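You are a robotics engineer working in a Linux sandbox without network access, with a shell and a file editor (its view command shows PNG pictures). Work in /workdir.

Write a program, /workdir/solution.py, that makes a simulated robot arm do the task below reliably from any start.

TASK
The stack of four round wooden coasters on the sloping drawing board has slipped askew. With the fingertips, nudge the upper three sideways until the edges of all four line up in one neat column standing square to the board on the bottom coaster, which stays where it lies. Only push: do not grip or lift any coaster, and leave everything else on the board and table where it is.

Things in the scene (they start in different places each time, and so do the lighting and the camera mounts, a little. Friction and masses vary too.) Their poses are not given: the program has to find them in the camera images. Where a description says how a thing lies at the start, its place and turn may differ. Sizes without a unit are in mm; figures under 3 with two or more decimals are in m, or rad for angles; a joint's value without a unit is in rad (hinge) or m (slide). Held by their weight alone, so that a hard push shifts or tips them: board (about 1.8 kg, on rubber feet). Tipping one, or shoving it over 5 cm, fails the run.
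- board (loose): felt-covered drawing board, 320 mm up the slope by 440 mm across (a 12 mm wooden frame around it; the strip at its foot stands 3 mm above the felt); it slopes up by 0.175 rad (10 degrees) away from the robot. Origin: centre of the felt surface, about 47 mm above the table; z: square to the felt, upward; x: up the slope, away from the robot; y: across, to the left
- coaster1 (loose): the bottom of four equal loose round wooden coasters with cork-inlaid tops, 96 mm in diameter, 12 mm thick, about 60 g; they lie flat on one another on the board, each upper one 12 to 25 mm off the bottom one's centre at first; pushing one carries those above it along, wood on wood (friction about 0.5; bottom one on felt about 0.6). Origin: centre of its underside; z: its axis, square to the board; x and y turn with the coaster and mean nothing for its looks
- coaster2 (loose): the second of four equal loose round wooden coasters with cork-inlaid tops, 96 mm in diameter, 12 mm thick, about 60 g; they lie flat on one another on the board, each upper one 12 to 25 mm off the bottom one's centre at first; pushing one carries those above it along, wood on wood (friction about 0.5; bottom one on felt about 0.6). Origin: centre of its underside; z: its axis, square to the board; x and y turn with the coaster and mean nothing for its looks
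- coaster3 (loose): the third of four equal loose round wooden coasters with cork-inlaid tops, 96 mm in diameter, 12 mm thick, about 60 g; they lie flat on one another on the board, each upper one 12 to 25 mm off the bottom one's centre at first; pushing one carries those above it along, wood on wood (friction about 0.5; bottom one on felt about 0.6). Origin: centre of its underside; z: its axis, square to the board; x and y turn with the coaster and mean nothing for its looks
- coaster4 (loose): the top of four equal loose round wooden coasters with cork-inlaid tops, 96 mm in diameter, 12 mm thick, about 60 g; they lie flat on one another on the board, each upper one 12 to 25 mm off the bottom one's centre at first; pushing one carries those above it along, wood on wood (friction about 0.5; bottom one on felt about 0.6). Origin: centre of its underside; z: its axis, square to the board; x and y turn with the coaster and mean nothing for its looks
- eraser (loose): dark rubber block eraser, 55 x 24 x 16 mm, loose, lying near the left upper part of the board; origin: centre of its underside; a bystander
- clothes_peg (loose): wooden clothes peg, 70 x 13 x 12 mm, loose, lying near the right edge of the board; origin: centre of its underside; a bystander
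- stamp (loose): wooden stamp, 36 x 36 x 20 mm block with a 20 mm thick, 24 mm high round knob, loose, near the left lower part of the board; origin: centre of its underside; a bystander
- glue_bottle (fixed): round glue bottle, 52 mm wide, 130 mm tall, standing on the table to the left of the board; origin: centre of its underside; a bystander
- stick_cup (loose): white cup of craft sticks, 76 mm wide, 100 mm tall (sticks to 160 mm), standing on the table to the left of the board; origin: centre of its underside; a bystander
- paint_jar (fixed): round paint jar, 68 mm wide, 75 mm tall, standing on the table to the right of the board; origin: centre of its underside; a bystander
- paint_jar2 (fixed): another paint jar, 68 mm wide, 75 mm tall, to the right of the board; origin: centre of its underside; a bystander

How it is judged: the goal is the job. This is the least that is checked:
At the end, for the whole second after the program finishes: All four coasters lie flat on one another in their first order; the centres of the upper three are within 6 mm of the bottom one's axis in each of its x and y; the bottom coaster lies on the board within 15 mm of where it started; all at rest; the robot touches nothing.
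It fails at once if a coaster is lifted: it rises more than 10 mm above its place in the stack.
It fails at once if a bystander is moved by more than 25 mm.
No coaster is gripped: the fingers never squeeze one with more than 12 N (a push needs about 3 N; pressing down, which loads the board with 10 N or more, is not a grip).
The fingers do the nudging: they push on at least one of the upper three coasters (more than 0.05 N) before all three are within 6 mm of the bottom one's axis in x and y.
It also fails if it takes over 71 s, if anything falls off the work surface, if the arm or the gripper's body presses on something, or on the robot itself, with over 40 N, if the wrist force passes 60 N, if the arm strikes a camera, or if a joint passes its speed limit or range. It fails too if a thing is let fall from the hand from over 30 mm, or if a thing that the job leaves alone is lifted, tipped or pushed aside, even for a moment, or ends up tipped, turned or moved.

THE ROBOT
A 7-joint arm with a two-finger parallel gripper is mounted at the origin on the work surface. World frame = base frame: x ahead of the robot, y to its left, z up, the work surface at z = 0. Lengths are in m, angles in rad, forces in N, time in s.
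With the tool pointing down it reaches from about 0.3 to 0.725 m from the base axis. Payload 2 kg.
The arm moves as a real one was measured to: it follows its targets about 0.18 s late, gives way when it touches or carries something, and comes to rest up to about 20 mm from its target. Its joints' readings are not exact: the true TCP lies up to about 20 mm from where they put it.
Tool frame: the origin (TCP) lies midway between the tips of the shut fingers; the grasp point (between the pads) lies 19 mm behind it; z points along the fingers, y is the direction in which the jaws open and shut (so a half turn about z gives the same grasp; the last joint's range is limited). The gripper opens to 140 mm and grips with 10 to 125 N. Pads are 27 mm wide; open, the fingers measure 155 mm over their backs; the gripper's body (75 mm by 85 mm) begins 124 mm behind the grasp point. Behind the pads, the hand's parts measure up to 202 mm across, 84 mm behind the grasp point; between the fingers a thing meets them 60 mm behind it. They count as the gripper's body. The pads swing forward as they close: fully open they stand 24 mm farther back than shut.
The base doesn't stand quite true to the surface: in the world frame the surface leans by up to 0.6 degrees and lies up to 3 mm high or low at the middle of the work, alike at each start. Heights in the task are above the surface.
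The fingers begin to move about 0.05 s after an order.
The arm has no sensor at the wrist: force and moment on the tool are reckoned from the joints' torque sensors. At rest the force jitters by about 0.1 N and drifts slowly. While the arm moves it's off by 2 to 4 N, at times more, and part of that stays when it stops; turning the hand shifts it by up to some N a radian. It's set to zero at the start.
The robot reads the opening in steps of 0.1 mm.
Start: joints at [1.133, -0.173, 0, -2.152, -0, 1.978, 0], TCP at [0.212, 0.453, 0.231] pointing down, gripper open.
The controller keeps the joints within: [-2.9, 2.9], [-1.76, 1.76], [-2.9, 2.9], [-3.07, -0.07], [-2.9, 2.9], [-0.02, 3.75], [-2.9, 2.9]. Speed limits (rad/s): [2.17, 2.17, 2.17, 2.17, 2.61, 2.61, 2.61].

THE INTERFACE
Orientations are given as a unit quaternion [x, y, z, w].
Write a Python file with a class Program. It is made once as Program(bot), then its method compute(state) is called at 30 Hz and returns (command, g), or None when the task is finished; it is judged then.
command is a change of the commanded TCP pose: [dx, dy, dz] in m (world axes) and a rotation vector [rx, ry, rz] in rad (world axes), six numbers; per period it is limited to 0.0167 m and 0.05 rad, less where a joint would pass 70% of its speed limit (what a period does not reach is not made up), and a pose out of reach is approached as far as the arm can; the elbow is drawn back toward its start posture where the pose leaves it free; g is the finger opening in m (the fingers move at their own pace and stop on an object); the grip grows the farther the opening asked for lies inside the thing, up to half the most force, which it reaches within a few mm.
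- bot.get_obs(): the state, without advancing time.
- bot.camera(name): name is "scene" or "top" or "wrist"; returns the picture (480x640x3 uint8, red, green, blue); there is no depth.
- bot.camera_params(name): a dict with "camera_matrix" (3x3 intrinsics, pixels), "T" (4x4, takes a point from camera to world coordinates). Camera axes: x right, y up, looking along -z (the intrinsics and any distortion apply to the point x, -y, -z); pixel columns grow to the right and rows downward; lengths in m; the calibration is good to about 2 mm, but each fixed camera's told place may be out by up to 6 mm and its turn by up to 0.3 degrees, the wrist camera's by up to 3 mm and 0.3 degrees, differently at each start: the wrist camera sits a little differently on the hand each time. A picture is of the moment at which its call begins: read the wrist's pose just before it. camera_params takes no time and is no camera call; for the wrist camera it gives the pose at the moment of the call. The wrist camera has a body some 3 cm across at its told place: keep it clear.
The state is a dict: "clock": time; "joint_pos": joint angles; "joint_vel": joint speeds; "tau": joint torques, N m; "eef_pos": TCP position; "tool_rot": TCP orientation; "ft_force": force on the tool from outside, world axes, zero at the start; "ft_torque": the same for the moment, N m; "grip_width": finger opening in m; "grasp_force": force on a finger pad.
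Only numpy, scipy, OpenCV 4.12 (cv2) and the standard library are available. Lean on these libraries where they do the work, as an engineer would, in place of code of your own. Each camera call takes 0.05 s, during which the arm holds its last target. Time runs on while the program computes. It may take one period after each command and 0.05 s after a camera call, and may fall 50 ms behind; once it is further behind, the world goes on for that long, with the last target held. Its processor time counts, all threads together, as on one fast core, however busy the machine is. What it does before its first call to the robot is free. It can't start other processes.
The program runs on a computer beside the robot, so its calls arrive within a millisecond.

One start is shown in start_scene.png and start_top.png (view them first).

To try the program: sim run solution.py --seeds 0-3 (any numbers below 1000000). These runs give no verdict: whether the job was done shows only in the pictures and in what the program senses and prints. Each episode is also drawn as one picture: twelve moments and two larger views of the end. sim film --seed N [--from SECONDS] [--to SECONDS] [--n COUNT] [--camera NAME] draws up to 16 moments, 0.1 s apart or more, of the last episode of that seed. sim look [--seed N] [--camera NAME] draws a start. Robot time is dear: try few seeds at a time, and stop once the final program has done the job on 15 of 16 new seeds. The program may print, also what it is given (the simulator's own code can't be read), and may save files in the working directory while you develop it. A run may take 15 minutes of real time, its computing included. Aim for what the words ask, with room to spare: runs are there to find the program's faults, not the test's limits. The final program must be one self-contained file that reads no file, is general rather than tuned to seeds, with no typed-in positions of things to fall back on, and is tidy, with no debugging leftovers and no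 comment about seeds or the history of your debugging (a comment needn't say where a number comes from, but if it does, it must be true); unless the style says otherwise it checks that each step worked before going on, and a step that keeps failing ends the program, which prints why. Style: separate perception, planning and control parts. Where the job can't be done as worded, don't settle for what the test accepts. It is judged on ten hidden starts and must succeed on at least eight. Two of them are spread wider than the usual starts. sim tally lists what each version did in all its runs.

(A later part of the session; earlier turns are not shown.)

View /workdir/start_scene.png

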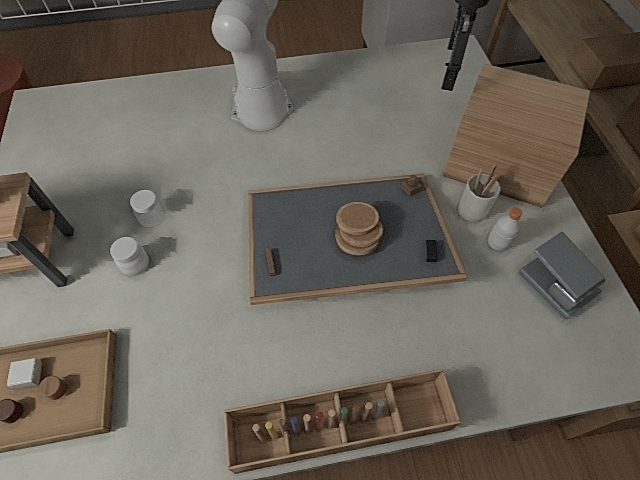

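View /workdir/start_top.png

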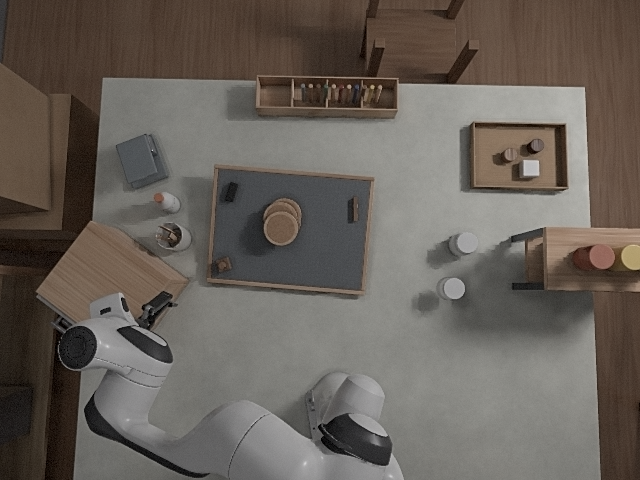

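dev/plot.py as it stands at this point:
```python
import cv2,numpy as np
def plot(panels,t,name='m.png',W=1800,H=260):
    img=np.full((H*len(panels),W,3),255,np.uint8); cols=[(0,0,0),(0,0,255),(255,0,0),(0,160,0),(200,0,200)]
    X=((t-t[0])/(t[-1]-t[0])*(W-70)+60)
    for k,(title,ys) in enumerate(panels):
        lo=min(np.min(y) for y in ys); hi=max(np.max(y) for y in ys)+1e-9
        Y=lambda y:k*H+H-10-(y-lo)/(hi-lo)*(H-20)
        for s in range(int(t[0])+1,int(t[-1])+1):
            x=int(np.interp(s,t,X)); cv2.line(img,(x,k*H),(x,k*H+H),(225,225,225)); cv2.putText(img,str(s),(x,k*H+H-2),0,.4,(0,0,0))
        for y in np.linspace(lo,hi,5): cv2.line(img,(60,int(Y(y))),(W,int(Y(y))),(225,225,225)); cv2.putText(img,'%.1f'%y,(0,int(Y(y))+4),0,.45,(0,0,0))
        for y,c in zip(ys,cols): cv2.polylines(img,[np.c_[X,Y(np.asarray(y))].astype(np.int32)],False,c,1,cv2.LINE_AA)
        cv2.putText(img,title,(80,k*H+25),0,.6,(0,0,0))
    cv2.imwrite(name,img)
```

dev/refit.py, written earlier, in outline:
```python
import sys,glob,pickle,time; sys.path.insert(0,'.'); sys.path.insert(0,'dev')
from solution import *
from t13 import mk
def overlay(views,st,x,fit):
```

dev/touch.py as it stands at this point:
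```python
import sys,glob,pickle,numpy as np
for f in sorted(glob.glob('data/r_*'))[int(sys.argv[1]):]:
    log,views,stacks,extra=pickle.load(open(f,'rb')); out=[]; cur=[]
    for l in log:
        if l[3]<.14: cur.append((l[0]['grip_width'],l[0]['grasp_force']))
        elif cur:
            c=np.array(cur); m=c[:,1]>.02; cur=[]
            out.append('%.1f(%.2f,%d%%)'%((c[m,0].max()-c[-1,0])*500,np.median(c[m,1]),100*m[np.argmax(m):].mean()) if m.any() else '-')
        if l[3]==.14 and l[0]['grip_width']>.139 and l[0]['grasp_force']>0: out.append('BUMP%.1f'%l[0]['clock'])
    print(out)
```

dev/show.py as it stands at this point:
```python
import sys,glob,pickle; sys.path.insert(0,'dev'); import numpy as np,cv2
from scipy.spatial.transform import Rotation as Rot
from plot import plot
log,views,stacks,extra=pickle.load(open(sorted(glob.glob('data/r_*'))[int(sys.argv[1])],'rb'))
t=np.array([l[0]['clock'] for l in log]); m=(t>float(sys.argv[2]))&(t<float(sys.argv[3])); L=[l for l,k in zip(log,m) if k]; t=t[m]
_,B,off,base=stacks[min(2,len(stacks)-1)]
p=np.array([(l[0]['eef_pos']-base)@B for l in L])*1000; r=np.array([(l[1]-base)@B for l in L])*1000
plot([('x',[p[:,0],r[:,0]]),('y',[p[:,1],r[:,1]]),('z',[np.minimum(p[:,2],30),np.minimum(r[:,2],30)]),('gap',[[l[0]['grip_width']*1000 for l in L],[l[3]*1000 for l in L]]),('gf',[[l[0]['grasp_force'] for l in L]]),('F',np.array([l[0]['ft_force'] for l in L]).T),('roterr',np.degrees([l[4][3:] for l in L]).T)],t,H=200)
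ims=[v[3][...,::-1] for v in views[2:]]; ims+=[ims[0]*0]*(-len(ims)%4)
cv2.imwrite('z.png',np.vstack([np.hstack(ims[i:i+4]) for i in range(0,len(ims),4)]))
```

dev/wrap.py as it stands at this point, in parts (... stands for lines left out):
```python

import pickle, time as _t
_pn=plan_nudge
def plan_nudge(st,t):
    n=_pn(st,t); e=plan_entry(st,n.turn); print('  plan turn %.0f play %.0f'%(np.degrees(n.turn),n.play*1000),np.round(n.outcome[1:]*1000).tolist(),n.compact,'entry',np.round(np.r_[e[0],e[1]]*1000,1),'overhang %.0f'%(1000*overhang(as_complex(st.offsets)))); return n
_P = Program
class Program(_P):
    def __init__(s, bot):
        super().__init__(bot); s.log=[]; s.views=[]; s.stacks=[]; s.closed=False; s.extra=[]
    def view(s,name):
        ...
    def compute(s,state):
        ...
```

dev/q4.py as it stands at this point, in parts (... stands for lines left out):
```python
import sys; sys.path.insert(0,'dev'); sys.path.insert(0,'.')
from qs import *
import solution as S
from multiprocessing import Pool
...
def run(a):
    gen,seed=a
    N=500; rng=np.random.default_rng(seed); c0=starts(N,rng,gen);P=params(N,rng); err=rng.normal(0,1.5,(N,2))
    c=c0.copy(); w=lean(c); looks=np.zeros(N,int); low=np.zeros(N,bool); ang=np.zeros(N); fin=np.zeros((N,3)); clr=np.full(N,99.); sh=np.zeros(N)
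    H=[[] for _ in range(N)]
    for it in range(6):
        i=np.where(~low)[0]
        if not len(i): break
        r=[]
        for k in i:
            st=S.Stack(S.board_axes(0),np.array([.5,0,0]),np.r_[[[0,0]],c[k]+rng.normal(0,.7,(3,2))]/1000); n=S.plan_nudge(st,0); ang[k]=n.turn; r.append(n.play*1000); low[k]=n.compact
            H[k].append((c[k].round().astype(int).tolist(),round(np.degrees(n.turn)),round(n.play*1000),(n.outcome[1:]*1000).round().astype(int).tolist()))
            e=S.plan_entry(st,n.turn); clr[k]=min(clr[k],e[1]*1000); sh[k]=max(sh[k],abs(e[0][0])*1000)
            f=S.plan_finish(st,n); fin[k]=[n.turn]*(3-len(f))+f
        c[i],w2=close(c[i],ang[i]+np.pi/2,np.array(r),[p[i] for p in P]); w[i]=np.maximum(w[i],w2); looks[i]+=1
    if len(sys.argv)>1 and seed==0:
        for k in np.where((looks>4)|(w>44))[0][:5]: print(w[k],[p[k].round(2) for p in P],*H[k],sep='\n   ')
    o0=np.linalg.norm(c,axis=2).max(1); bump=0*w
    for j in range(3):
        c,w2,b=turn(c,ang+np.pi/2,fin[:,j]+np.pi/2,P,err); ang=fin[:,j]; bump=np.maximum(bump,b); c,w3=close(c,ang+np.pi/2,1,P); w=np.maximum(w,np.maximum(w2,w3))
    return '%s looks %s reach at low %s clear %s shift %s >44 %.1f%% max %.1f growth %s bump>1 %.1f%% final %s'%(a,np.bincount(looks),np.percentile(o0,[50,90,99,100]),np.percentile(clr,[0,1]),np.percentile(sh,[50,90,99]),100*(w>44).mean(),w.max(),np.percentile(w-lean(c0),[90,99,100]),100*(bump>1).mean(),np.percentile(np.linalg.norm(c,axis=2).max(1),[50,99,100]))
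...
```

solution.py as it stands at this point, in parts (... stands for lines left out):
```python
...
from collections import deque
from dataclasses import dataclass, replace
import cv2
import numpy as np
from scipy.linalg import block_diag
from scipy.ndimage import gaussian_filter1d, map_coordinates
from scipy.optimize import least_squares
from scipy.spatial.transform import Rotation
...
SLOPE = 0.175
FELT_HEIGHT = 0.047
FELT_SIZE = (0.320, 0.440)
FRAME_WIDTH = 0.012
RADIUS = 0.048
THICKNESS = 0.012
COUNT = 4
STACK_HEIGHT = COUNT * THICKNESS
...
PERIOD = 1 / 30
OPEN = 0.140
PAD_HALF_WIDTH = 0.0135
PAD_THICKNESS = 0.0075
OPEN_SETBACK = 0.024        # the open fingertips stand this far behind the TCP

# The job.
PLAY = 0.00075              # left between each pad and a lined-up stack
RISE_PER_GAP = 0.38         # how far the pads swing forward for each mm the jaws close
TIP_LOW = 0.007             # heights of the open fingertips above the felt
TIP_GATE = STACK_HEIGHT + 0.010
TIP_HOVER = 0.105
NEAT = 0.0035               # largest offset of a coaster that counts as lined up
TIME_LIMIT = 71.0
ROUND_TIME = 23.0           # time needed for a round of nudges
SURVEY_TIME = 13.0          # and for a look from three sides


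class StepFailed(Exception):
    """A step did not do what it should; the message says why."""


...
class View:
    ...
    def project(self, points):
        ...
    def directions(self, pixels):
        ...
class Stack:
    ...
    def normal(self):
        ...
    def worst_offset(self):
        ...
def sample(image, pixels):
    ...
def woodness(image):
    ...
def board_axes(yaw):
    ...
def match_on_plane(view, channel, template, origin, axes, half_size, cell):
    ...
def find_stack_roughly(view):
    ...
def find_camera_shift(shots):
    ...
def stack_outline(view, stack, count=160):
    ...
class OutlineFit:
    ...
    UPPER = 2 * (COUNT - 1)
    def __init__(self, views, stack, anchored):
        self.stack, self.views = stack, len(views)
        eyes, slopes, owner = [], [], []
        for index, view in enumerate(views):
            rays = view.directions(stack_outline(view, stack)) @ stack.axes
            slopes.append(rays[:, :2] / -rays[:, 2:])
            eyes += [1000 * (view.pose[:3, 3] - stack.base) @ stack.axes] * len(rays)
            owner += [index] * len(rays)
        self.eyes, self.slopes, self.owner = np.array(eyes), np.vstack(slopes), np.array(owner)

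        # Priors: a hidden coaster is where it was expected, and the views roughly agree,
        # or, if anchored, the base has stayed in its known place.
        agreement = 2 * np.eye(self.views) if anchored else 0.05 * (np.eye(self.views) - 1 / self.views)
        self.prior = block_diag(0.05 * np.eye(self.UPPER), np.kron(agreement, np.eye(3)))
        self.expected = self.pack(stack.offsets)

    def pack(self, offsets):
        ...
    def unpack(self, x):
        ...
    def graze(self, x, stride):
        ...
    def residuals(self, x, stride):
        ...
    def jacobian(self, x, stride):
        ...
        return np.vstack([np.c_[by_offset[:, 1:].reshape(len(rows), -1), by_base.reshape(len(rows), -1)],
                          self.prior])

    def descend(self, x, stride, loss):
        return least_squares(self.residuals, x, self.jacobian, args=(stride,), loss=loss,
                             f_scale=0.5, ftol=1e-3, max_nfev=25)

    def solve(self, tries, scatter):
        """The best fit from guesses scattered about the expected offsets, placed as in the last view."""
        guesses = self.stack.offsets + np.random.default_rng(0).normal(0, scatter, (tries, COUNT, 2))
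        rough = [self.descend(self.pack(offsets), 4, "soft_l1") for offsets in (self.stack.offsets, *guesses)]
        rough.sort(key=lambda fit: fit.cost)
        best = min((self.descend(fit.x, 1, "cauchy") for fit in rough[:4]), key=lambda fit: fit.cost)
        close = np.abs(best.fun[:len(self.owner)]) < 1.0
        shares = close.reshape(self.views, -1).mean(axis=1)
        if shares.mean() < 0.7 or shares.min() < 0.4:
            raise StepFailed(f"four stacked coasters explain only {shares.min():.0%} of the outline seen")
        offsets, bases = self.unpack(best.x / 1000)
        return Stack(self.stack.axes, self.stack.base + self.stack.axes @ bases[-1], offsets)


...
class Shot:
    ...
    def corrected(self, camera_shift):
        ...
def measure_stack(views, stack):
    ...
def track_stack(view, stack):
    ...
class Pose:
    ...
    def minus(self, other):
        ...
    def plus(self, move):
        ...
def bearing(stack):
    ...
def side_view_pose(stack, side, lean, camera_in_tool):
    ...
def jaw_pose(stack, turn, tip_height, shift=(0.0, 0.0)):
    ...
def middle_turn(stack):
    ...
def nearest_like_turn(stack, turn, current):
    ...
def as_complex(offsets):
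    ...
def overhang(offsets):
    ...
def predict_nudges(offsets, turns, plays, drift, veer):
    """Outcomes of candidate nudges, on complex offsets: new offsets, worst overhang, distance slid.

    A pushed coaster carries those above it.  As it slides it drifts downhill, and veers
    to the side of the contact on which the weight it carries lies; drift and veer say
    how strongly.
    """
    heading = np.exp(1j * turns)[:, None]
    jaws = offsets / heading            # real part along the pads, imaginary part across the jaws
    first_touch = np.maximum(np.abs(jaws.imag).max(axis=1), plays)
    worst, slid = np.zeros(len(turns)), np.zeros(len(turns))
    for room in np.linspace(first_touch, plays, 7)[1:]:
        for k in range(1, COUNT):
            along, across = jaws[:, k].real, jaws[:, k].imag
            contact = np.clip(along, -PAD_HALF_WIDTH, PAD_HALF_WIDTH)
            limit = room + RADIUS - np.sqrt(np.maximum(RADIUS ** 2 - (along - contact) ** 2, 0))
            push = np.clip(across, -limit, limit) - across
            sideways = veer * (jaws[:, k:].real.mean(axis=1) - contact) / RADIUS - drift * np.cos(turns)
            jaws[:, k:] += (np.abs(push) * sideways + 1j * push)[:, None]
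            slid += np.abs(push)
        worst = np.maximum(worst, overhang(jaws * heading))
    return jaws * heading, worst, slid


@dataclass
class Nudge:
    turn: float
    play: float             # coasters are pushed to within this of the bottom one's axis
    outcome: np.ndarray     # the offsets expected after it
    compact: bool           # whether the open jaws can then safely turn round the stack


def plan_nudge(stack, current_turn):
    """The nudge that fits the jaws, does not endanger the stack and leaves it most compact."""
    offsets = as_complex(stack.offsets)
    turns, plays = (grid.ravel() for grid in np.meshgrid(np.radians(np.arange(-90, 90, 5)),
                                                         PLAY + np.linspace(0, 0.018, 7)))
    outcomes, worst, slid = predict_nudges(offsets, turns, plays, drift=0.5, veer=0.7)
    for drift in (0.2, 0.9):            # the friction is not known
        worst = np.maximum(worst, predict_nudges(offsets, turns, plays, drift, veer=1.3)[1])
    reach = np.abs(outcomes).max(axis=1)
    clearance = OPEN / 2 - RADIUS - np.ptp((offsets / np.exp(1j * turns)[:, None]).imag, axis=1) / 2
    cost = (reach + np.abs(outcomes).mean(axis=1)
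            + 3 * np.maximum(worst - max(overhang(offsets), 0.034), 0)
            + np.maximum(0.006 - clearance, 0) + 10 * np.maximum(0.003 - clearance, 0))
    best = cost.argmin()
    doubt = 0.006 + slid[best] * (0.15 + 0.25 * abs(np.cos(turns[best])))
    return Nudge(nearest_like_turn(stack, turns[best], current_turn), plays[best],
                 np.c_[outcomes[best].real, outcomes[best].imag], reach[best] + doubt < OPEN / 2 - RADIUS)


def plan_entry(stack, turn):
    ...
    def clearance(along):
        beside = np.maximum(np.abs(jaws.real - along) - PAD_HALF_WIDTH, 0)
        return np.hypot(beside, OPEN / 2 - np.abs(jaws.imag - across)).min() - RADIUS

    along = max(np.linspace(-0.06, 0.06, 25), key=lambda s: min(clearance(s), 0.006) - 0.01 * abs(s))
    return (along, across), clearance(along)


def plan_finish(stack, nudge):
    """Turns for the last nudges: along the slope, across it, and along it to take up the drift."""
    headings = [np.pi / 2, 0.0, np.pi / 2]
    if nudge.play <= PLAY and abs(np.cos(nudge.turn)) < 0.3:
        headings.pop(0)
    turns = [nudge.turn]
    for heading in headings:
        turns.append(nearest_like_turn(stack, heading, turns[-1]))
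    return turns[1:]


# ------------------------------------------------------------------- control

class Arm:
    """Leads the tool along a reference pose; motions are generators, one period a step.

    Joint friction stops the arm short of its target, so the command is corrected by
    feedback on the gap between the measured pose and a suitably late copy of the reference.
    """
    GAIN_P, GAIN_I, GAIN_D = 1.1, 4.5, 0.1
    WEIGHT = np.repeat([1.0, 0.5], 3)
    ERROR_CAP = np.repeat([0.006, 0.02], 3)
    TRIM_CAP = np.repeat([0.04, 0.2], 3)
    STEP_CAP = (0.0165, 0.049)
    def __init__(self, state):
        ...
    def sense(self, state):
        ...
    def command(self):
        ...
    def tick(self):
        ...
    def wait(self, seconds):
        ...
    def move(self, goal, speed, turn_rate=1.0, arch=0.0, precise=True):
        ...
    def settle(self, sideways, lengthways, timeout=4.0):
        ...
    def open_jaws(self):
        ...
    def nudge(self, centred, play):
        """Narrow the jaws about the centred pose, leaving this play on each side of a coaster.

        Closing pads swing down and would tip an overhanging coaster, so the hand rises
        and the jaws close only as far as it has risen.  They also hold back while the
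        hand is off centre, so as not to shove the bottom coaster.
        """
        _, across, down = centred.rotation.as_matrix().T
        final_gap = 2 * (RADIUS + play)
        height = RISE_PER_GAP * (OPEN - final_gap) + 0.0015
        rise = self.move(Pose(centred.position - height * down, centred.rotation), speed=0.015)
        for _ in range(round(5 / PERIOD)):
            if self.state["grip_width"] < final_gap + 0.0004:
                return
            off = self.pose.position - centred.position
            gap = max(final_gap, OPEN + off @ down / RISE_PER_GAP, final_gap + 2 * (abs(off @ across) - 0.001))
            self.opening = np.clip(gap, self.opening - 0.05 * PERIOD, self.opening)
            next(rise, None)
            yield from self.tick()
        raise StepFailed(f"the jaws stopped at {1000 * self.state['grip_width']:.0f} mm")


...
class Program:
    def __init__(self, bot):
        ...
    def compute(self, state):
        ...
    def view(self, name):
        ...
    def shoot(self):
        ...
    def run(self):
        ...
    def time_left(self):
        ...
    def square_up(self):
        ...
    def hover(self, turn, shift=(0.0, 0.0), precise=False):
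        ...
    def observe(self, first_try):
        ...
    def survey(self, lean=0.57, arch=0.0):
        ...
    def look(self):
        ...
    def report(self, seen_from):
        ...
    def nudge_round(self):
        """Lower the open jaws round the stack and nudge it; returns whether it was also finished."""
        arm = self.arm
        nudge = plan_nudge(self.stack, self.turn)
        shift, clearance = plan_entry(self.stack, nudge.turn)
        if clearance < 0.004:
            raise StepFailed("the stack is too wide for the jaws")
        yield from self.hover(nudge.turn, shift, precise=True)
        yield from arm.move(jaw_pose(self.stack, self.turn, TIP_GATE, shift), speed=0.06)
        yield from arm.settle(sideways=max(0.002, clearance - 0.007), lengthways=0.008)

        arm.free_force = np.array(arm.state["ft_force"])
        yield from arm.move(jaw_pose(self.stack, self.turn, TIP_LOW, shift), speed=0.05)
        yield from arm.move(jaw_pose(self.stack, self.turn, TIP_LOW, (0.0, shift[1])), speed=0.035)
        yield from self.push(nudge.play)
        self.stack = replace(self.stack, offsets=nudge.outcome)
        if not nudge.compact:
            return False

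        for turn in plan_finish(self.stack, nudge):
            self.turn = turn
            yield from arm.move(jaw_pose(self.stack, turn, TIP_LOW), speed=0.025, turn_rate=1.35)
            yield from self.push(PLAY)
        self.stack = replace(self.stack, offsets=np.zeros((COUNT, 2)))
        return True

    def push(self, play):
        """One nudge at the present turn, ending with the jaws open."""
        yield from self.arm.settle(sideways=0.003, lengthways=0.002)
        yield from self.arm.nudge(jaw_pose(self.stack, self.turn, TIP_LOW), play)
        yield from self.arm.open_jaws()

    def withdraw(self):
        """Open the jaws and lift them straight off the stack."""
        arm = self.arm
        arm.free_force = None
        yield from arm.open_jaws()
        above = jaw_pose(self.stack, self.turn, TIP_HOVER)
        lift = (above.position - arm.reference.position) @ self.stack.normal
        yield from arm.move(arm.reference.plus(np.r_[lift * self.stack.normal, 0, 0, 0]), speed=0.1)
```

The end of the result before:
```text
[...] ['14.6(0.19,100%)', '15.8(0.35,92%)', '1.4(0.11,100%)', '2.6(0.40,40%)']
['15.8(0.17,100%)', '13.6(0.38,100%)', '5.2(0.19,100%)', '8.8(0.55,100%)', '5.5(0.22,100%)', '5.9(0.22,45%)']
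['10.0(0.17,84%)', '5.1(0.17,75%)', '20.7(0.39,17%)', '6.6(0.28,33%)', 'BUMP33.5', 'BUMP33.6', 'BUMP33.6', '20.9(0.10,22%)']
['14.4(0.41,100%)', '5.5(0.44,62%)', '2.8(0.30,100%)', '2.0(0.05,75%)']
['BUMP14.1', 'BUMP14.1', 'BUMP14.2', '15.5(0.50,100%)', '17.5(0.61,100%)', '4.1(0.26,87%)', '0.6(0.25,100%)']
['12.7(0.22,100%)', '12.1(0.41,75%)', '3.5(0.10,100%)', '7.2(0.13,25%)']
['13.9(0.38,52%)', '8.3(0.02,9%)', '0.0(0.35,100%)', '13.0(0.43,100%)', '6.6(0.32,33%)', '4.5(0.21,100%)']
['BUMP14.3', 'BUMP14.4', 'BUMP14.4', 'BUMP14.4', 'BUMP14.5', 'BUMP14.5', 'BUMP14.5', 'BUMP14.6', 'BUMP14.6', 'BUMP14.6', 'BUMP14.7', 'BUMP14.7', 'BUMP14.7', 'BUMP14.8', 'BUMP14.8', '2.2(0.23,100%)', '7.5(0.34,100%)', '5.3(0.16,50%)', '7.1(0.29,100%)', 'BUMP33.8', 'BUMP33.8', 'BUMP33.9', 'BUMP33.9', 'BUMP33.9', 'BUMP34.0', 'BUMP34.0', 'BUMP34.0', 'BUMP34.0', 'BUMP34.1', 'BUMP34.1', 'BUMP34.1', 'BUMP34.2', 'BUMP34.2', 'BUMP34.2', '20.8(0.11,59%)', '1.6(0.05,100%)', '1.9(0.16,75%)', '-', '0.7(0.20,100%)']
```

```bash
cd /workdir; cat > dev/slide.py <<'E'
import sys,glob,pickle,numpy as np; sys.path.insert(0,'dev')
from plot import plot
from scipy.spatial.transform import Rotation as Rot
F=sorted(glob.glob('data/r_*')); panels=[]; T=np.arange(11,17,.033)
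for k in (2,6,11,14):
    log,views,stacks,extra=pickle.load(open(F[k],'rb')); _,B,off,b=stacks[1]; t=np.array([l[0]['clock'] for l in log])
    R=Rot.from_quat(log[np.searchsorted(t,14)][2]).as_matrix(); o=off@B[:,:2].T@R*1000; print(o[:,:2].round(1).tolist())
    p=np.array([(l[0]['eef_pos']-b)@R for l in log])*1000; r=np.array([(l[1]-b)@R for l in log])*1000; I=lambda y:np.interp(T,t,y)
    panels+=[('across, gf*10',[I(p[:,1]),I(r[:,1]),I([l[0]['grasp_force']*10 for l in log])]),('along, tip height, 140-gap',[I(p[:,0]),I(np.minimum(24-p[:,2],60)),I([140-l[0]['grip_width']*1000 for l in log])])]
plot(panels,T,H=190)
E
python3 dev/slide.py
```

View /workdir/m.png

```text
[[0.0, 0.0], [-11.9, 17.7], [19.8, -2.5], [-0.6, -20.5]]
[[0.0, 0.0], [-15.0, 15.2], [22.3, -4.9], [-1.6, -22.7]]
[[0.0, 0.0], [-9.6, 21.1], [18.3, 7.1], [8.7, -16.8]]
[[0.0, 0.0], [-16.4, 16.2], [11.6, 7.0], [5.7, -17.0]]
```

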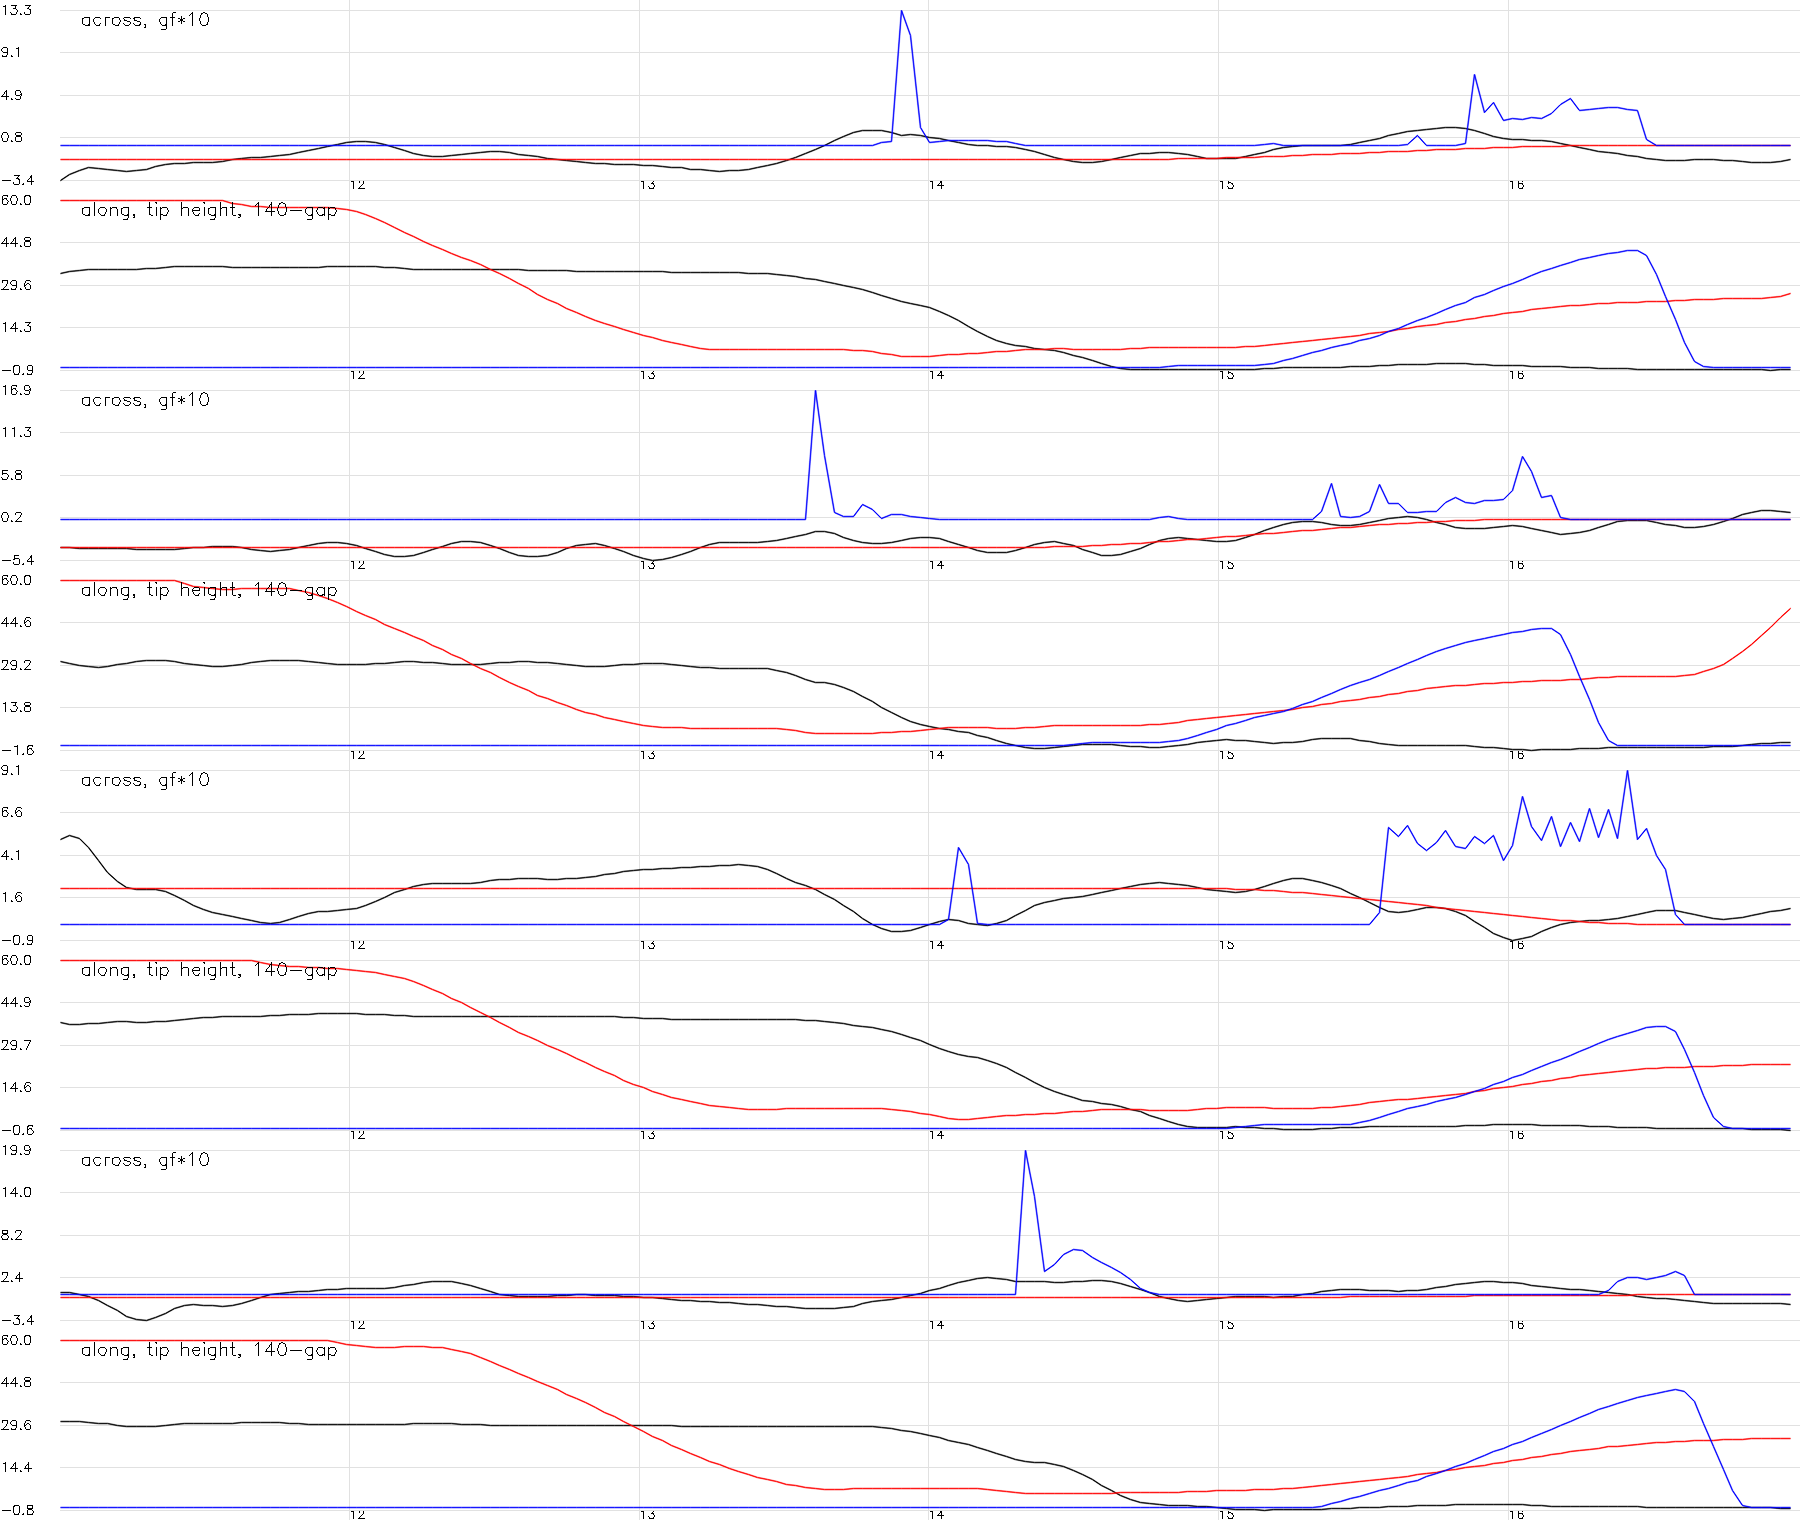

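```bash
cd /workdir; python3 - <<'E'
s=open('solution.py').read()
s=s.replace("TIP_LOW = 0.007 ","TIP_LOW = 0.010 ")
s=s.replace("ROUND_TIME = 23.0           # time needed for a round of nudges\n","DEEP_PUSH = 0.008           # a push this long may leave a coaster out to the side\nTIME_LIMIT = 71.0\nROUND_TIME = 23.0           # time needed for a round of nudges\nEXTRA_TIME = 12.0           # for two more nudges and a look from above\n").replace("counts as lined up\nTIME_LIMIT = 71.0\n","counts as lined up\n").replace("# and for a look from three sides","# for a look from three sides")
# hidden coasters
s=s.replace('''        self.stack, self.views = stack, len(views)
''','''        self.stack, self.views, self.anchored = stack, len(views), anchored
''')
s=s.replace('''    def solve(self, tries, scatter):''','''    def explained(self, x):
        """Which outline points the stack accounts for."""
        return np.abs(self.residuals(x, 1)[:len(self.owner)]) < 1.0

    def without_guesswork(self, x):
        """Put each coaster back where it was expected unless the outline speaks against that."""
        needed = self.explained(x).sum() - 2
        for start in range(0, self.UPPER, 2):
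            trial = x.copy()
            trial[start:start + 2] = self.expected[start:start + 2]
            if self.explained(trial).sum() >= needed:
                x = trial
        return x

    def solve(self, tries, scatter):''')
s=s.replace('''        close = np.abs(best.fun[:len(self.owner)]) < 1.0
        shares = close.reshape(''','''        shares = self.explained(best.x).reshape(''')
s=s.replace("offsets, bases = self.unpack(best.x / 1000)","offsets, bases = self.unpack((self.without_guesswork(best.x) if self.anchored else best.x) / 1000)")
# planning
a=s.index('def plan_finish'); b=s.index('# ------------------------------------------------------------------- control')
s=s[:a].rstrip('\n')+'\n\n\n'+s[b:]
s=s.replace('''    compact: bool           # whether the open jaws can then safely turn round the stack

''','''    finish: list            # turns of the nudges that complete the job, if the jaws can stay down


def plan_finish(offsets, turn, play):
    """The last nudges: along the slope, across it, and along it to take up the drift.

    Empty if a coaster might drift out into the path of the open jaws as they turn.
    """
    done_along = play <= PLAY and abs(np.cos(turn)) < 0.3
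    turns = [ACROSS_SLOPE, ALONG_SLOPE] if done_along else [ALONG_SLOPE, ACROSS_SLOPE, ALONG_SLOPE]
    for next_turn in turns:
        offsets = predict_nudges(offsets, np.array([next_turn]), np.array([PLAY]), drift=0.8, veer=1.0)[0][0]
        if np.abs(offsets).max() > OPEN / 2 - RADIUS - 0.005:
            return []
    return turns

''')
s=s.replace('''    doubt = 0.006 + slid[best] * (0.15 + 0.25 * abs(np.cos(turns[best])))
    return Nudge(nearest_like_turn(stack, turns[best], current_turn), plays[best],
                 np.c_[outcomes[best].real, outcomes[best].imag], reach[best] + doubt < OPEN / 2 - RADIUS)
''','''    turn, play, outcome = turns[best], plays[best], outcomes[best]
    doubt = 0.006 + slid[best] * (0.15 + 0.25 * abs(np.cos(turn)))
    finish = plan_finish(outcome, turn, play) if reach[best] + doubt < OPEN / 2 - RADIUS else []
    return Nudge(turn, play, np.c_[outcome.real, outcome.imag], finish)
''').replace("def plan_nudge(stack, current_turn):","def plan_nudge(stack):")
s=s.replace("TIP_HOVER = 0.105\n","TIP_HOVER = 0.105\nACROSS_SLOPE = 0.0          # turns of the hand at which the jaws close in these directions\nALONG_SLOPE = np.pi / 2\n")
# control
s=s.replace("1.1, 4.5, 0.1","0.9, 4.2, 0.06")
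s=s.replace('''so as not to shove the bottom coaster.
''','''so as not to shove the bottom coaster.

        Returns how far each pad moved after a push was first felt.
''')
s=s.replace('''        for _ in range(round(5 / PERIOD)):
            if self.state["grip_width"] < final_gap + 0.0004:
                return
''','''        pushed = 0.0
        for _ in range(round(5 / PERIOD)):
            to_go = self.state["grip_width"] - final_gap
            if self.state["grasp_force"] > 0.02:
                pushed = max(pushed, to_go / 2)
            if to_go < 0.0004:
                return pushed
''')
# task
a=s.index('        nudge = plan_nudge(self.stack, self.turn)'); b=s.index('    def withdraw')
s=s[:a]+'''        nudge = plan_nudge(self.stack)
        turn = nearest_like_turn(self.stack, nudge.turn, self.turn)
        shift, clearance = plan_entry(self.stack, turn)
        if clearance < 0.004:
            raise StepFailed("the stack is too wide for the jaws")
        yield from self.hover(turn, shift, precise=True)
        yield from arm.move(jaw_pose(self.stack, turn, TIP_GATE, shift), speed=0.06)
        yield from arm.settle(sideways=max(0.002, clearance - 0.007), lengthways=0.008)

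        arm.free_force = np.array(arm.state["ft_force"])
        yield from arm.move(jaw_pose(self.stack, turn, TIP_LOW, shift), speed=0.05)
        yield from arm.move(jaw_pose(self.stack, turn, TIP_LOW, (0.0, shift[1])), speed=0.035)
        yield from self.push(nudge.play)
        self.stack = replace(self.stack, offsets=nudge.outcome)
        if not nudge.finish:
            return False

        pushed = yield from self.turn_and_push(nudge.finish)
        while pushed > DEEP_PUSH and self.time_left() > EXTRA_TIME:
            pushed = yield from self.turn_and_push([ACROSS_SLOPE, ALONG_SLOPE])
        self.stack = replace(self.stack, offsets=np.zeros((COUNT, 2)))
        return True

    def turn_and_push(self, turns):
        """Nudge fully at each turn without lifting the jaws; returns the length of the last push."""
        pushed = 0.0
        for turn in turns:
            self.turn = nearest_like_turn(self.stack, turn, self.turn)
            yield from self.arm.move(jaw_pose(self.stack, self.turn, TIP_LOW), speed=0.025, turn_rate=1.35)
            pushed = yield from self.push(PLAY)
        return pushed

    def push(self, play):
        """One nudge at the present turn, ending with the jaws open; returns the length of the push."""
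        yield from self.arm.settle(sideways=0.003, lengthways=0.002)
        pushed = yield from self.arm.nudge(jaw_pose(self.stack, self.turn, TIP_LOW), play)
        yield from self.arm.open_jaws()
        return pushed

'''+s[b:]
open('solution.py','w').write(s)
s=open('dev/wrap.py').read().replace("plan_nudge(st,t)","plan_nudge(st)").replace("_pn(st,t)","_pn(st)").replace("n.compact","len(n.finish)"); open('dev/wrap.py','w').write(s)
s=open('dev/q4.py').read().replace("S.plan_nudge(st,0)","S.plan_nudge(st)").replace("n.compact","bool(n.finish)").replace("f=S.plan_finish(st,n); fin[k]=[n.turn]*(3-len(f))+f","f=[n.turn]\n            for x in n.finish: f.append(S.nearest_like_turn(st,x,f[-1]))\n            fin[k]=([n.turn]*3+f)[-3:]"); open('dev/q4.py','w').write(s)
E
OMP_NUM_THREADS=1 python3 dev/q4.py
cat > dev/track.py <<'E'
import sys; sys.path.insert(0,'dev')
from refit import *
log,views,stacks,extra=pickle.load(open(sorted(glob.glob('data/r_*'))[-1],'rb')); S=[mk(v) for v in views]; sh=find_camera_shift(S[1:5])
for v,i in ((5,2),(-1,-2),(9,5)): print(track_stack(S[v].corrected(sh),Stack(stacks[i][1],stacks[i][3],stacks[i][2])).offsets.ravel()*1000)
E
python3 dev/track.py
```

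```text
(0, 0) looks [  0   8 229 172  50  21  20] reach at low [ 5.4  8.2 11.7 36.9] clear [5.7 5.8] shift [ 0. 35. 45.] >44 0.0% max 43.9 growth [0.  0.7 3.3] bump>1 0.2% final [ 1.4  6.  36.9]
(0, 1) looks [  0   3 229 164  64  17  23] reach at low [ 5.6  8.2 12.5 25.9] clear [5.7 5.8] shift [ 0. 35. 45.] >44 0.0% max 43.0 growth [0.  1.1 1.9] bump>1 0.2% final [ 1.4  8.6 33.4]
(1, 2) looks [  0  46 251 103  39  19  42] reach at low [ 5.3  8.2 11.2 22.3] clear [5.7 5.8] shift [ 0. 35. 45.] >44 0.0% max 42.6 growth [0.  1.8 3.4] bump>1 0.0% final [ 1.4 11.6 22.3]
(1, 3) looks [  0  46 259 102  39  16  38] reach at low [ 5.3  8.1 10.6 17. ] clear [5.7 5.8] shift [ 0. 35. 40.] >44 0.0% max 42.9 growth [0.  1.6 4.2] bump>1 0.0% final [ 1.4 11.8 17. ]
[  0.    0.   -4.3 -16.6   3.3   7.9  -0.7   0.3]
[ 0.   0.   0.   0.   0.   0.  -0.3  0.7]
[ 0.   0.   0.   0.  -1.1 -1.1 -1.2  7. ]
```

```bash
cd /workdir; cp solution.py /tmp/base.py
try(){ python3 - "$1" <<'E'
import sys
s=open('/tmp/base.py').read().replace("cost = (reach + np.abs(outcomes).mean(axis=1)","cost = ("+sys.argv[1])
open('/workdir/solution.py','w').write(s)
E
echo "$1"; OMP_NUM_THREADS=1 python3 dev/q4.py | sed 's/clear.*>44/>44/'; }
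try "reach + np.abs(outcomes).mean(axis=1) + 0.5*np.abs(np.diff(outcomes.imag)).sum(axis=1)"
try "reach + 0.7*np.abs(np.diff(outcomes.imag)).sum(axis=1)"
try "reach + np.abs(outcomes).mean(axis=1) + 1.0*np.abs(np.diff(outcomes.imag)).sum(axis=1)"
try "reach + 0.4*np.abs(np.diff(outcomes.imag)).sum(axis=1)"
```

```text
reach + np.abs(outcomes).mean(axis=1) + 0.5*np.abs(np.diff(outcomes.imag)).sum(axis=1)
(0, 0) looks [  0   9 282 197   8   2   2] reach at low [ 2.3  5.9  9.1 39.9] >44 0.0% max 43.3 growth [0.  2.3 3.5] bump>1 0.0% final [ 1.4  1.4 39.9]
(0, 1) looks [  0   2 286 195  12   1   4] reach at low [ 2.3  6.   9.6 38.1] >44 0.0% max 43.0 growth [0.  2.2 5.6] bump>1 0.0% final [ 1.4  1.4 37.1]
(1, 2) looks [  0  43 305 132  18   1   1] reach at low [ 2.9  6.5 10.3 32. ] >44 0.0% max 42.6 growth [0.  1.9 3.7] bump>1 0.0% final [ 1.4  1.4 35.6]
(1, 3) looks [  0  41 324 111  21   2   1] reach at low [ 2.8  7.  10.6 14. ] >44 0.0% max 42.9 growth [0.  2.3 4.2] bump>1 0.2% final [ 1.4  1.4 13.7]
reach + 0.7*np.abs(np.diff(outcomes.imag)).sum(axis=1)
(0, 0) looks [  0   9 322 152   6   4   7] reach at low [ 2.1  6.  14.7 57.1] >44 0.6% max 46.2 growth [ 0.   6.2 10.1] bump>1 0.0% final [ 1.4  1.9 58.1]
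(0, 1) looks [  0   2 316 158  17   3   4] reach at low [ 2.1  6.1 10.5 58.7] >44 0.0% max 43.0 growth [0.  5.4 7.3] bump>1 0.0% final [ 1.3  1.4 59.2]
(1, 2) looks [  0  40 337 102  14   2   5] reach at low [ 2.4  6.7 12.  51.6] >44 0.2% max 44.5 growth [ 0.1  3.3 15.3] bump>1 0.0% final [ 1.4  1.5 60.4]
(1, 3) looks [  0  38 343  96  17   1   5] reach at low [ 2.3  6.3 12.5 62.9] >44 0.4% max 47.9 growth [0.1 3.3 9.9] bump>1 0.0% final [ 1.4  1.4 67.9]
reach + np.abs(outcomes).mean(axis=1) + 1.0*np.abs(np.diff(outcomes.imag)).sum(axis=1)
(0, 0) looks [  0   6 346 136   6   2   4] reach at low [ 2.1  5.9 11.4 60.1] >44 0.4% max 51.6 growth [0.1 6.3 9.6] bump>1 0.2% final [ 1.4  1.4 60.1]
(0, 1) looks [  0   2 319 165   8   1   5] reach at low [ 1.9  5.4 10.1 58.7] >44 0.0% max 43.0 growth [ 0.   5.7 13.3] bump>1 0.0% final [ 1.3  1.8 63.7]
(1, 2) looks [  0  39 350  98   9   1   3] reach at low [ 2.2  6.4 10.9 32. ] >44 0.0% max 42.8 growth [0.1 2.9 9.4] bump>1 0.0% final [ 1.4  1.4 35.7]
(1, 3) looks [  0  33 359  97   8   1   2] reach at low [ 2.3  5.9  9.9 63. ] >44 0.4% max 48.3 growth [ 0.1  3.4 10.3] bump>1 0.0% final [ 1.3  1.4 68.2]
reach + 0.4*np.abs(np.diff(outcomes.imag)).sum(axis=1)
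(0, 0) looks [  0   9 278 192  12   4   5] reach at low [ 2.3  5.8 10.5 39.3] >44 0.2% max 46.2 growth [0.  1.8 5.4] bump>1 0.0% final [ 1.3  1.4 39.3]
(0, 1) looks [  0   2 277 200  12   5   4] reach at low [ 2.4  5.8  9.9 35.5] >44 0.0% max 43.0 growth [0.  1.7 5.6] bump>1 0.0% final [ 1.3  1.4 33.6]
(1, 2) looks [  0  45 307 106  35   3   4] reach at low [ 2.7  7.2 11.  31.6] >44 0.0% max 42.6 growth [0.  2.2 4.3] bump>1 0.0% final [ 1.4  1.4 32.1]
(1, 3) looks [  0  47 312 110  26   3   2] reach at low [ 2.8  6.6 10.6 23.4] >44 0.0% max 43.1 growth [0.  2.3 4.2] bump>1 0.0% final [ 1.4  1.4 29. ]
```

```bash
cd /workdir; python3 - <<'E'
s=open('/tmp/base.py').read()
s=s.replace("    cost = (reach + np.abs(outcomes).mean(axis=1)\n","""    still_to_cross = np.abs(np.diff(outcomes.imag)).sum(axis=1)     # these slides will bring more drift
    cost = (reach + np.abs(outcomes).mean(axis=1) + 0.5 * still_to_cross
""")
open('solution.py','w').write(s)
E
cat solution.py dev/wrap.py > dev/try.py; for s in 101 8 6; do sim run dev/try.py --seeds $s; done; python3 dev/touch.py -3; python3 dev/show.py -1 9 45
```

View /workdir/m.png

```text
seed 101: ran (54.99 s, 0.81 s of it while the program computed)
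  peaks (forces smoothed over 0.04 s; joint_speed as a share of its limit): {'wrist_N': 1.49, 'joint_speed': 0.72}
  printed:
    Offsets seen from three sides (mm): [[9.6, -21.0], [10.5, 8.5], [-14.0, 11.2]]
      plan turn 55 play 1 [[-8.0, -12.0], [2.0, 4.0], [-8.0, -11.0]] 0 entry [35. -1.  7.] overhang 34
      closed t=16.4 tcp-base in tool [-0.4 -0.4 -2.9] gap 97.6
    Offsets seen from above (mm): [[-6.2, -12.7], [4.5, 5.7], [-7.0, -10.5]]
      plan turn -55 play 1 [[1.0, -3.0], [-6.0, 9.0], [-6.0, 7.0]] 0 entry [ 0.  -2.7 12.3] overhang 21
      closed t=25.1 tcp-base in tool [ 0.9 -0.3 -2.9] gap 97.7
    Offsets seen from above (mm): [[0.9, -2.6], [-4.3, 6.6], [-3.0, 2.2]]
      plan turn 60 play 1 [[-0.0, -2.0], [-0.0, 1.0], [-1.0, -2.0]] 3 entry [ 0.   2.5 17.5] overhang 10
      closed t=33.8 tcp-base in tool [ 0.5  0.3 -2.9] gap 97.7
      closed t=37.1 tcp-base in tool [ 0.2  0.5 -3.2] gap 97.8
      closed t=40.9 tcp-base in tool [ 1.4  0.3 -3.4] gap 97.6
      closed t=44.7 tcp-base in tool [-0.1 -0.3 -2.7] gap 97.7
    Offsets seen from three sides (mm): [[-0.0, -1.7], [-0.1, -0.4], [0.0, -2.0]]
    Done: the coasters are seen to line up within 2.0 mm.
    The bottom one is seen 1.8 mm from where it lay.
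      base moved [ 0.7 -1.7  0.2] max gf 0.8 shift [-1.7  2.1  2.9]
seed 101 drawn, picture: /workdir/pics/film_30_101.png
1 run
seed 8: ran (54.89 s, 1.01 s of it while the program computed)
  peaks (forces smoothed over 0.04 s; joint_speed as a share of its limit): {'wrist_N': 2.06, 'joint_speed': 0.71}
  printed:
    Offsets seen from three sides (mm): [[10.3, -10.9], [6.1, 15.8], [-11.4, 16.2]]
      plan turn 55 play 1 [[-2.0, -5.0], [4.0, 7.0], [-4.0, -5.0]] 0 entry [-25.   2.   6.] overhang 31
      closed t=16.2 tcp-base in tool [ 0.9 -0.4 -3.2] gap 97.6
    Offsets seen from above (mm): [[-0.8, -4.6], [7.3, 9.3], [0.0, -0.8]]
      plan turn -50 play 1 [[1.0, -2.0], [-4.0, 6.0], [-6.0, 6.0]] 0 entry [ 0.   4.  14.4] overhang 13
      closed t=24.8 tcp-base in tool [ 0.4 -0.3 -3.4] gap 97.7
    Offsets seen from above (mm): [[-3.0, 3.7], [-2.3, 2.4], [-4.2, 2.6]]
      plan turn 60 play 1 [[-0.0, 1.0], [0.0, -0.0], [-1.0, -0.0]] 3 entry [ 0.   2.5 19.5] overhang 7
      closed t=33.5 tcp-base in tool [ 0.7  0.5 -3. ] gap 97.8
      closed t=36.9 tcp-base in tool [ 0.1  0.4 -3.3] gap 97.6
      closed t=40.7 tcp-base in tool [ 0.8 -0.3 -2.9] gap 97.6
      closed t=44.6 tcp-base in tool [-0.4 -0.2 -3.1] gap 97.6
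    Offsets seen from three sides (mm): [[-0.6, -0.1], [-0.6, -3.0], [-0.7, -2.0]]
    Done: the coasters are seen to line up within 3.1 mm.
    The bottom one is seen 1.5 mm from where it lay.
      base moved [ 1.1 -1.1  1.2] max gf 1.1 shift [-0.9  1.   2.2]
seed 8 drawn, picture: /workdir/pics/film_31_8.png
1 run
seed 6: ran (54.48 s, 0.79 s of it while the program computed)
  peaks (forces smoothed over 0.04 s; joint_speed as a share of its limit): {'wrist_N': 1.88, 'joint_speed': 0.69}
  printed:
    Offsets seen from three sides (mm): [[-3.7, -25.0], [8.5, 15.6], [-21.0, 11.2]]
      plan turn -90 play 1 [[-2.0, -25.0], [1.0, 16.0], [-1.0, 12.0]] 0 entry [ 0.  -6.2  7.3] overhang 39
      closed t=16.1 tcp-base in tool [-0.2 -0.8 -3.1] gap 97.8
    Offsets seen from above (mm): [[-0.6, -24.9], [0.8, 15.9], [-0.8, 11.5]]
      plan turn 30 play 1 [[-16.0, -10.0], [-11.0, -6.0], [-14.0, -9.0]] 0 entry [35.  -3.9  6.2] overhang 39
      closed t=25.0 tcp-base in tool [-0.3  0.5 -2.6] gap 97.7
    Offsets seen from above (mm): [[-13.3, -11.6], [-6.7, -4.1], [-7.5, -6.4]]
      plan turn -70 play 1 [[0.0, -3.0], [-0.0, 3.0], [-1.0, 1.0]] 3 entry [ 0.  -8.2 13.8] overhang 14
      closed t=33.4 tcp-base in tool [ 0.  -0.9 -2.3] gap 97.8
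      closed t=36.5 tcp-base in tool [ 0.1  0.1 -3. ] gap 97.8
      closed t=40.3 tcp-base in tool [ 1.2  0.4 -3.3] gap 97.6
      closed t=44.0 tcp-base in tool [ 0.1 -0.1 -3.1] gap 97.8
    Offsets seen from three sides (mm): [[-0.1, -0.6], [0.2, 1.5], [0.2, 0.4]]
    Done: the coasters are seen to line up within 1.5 mm.
    The bottom one is seen 3.2 mm from where it lay.
      base moved [ 0.6 -3.1 -1. ] max gf 1.1 shift [-0.5  2.6  3.8]
seed 6 drawn, picture: /workdir/pics/film_32_6.png
1 run
['BUMP13.9', 'BUMP13.9', 'BUMP13.9', 'BUMP14.0', 'BUMP14.0', 'BUMP14.0', 'BUMP14.1', 'BUMP14.1', 'BUMP14.1', '19.8(0.27,52%)', '13.9(0.52,77%)', '9.4(0.32,61%)', '-', '0.0(0.84,100%)', '4.0(0.28,33%)']
['9.7(0.25,84%)', '7.2(0.40,70%)', '9.1(0.20,41%)', '-', '0.4(0.33,100%)', '2.1(0.08,100%)']
['18.8(0.55,54%)', '18.1(0.11,100%)', '13.3(0.59,100%)', '1.2(0.30,100%)', '0.8(0.21,50%)', '3.0(0.29,60%)']
```

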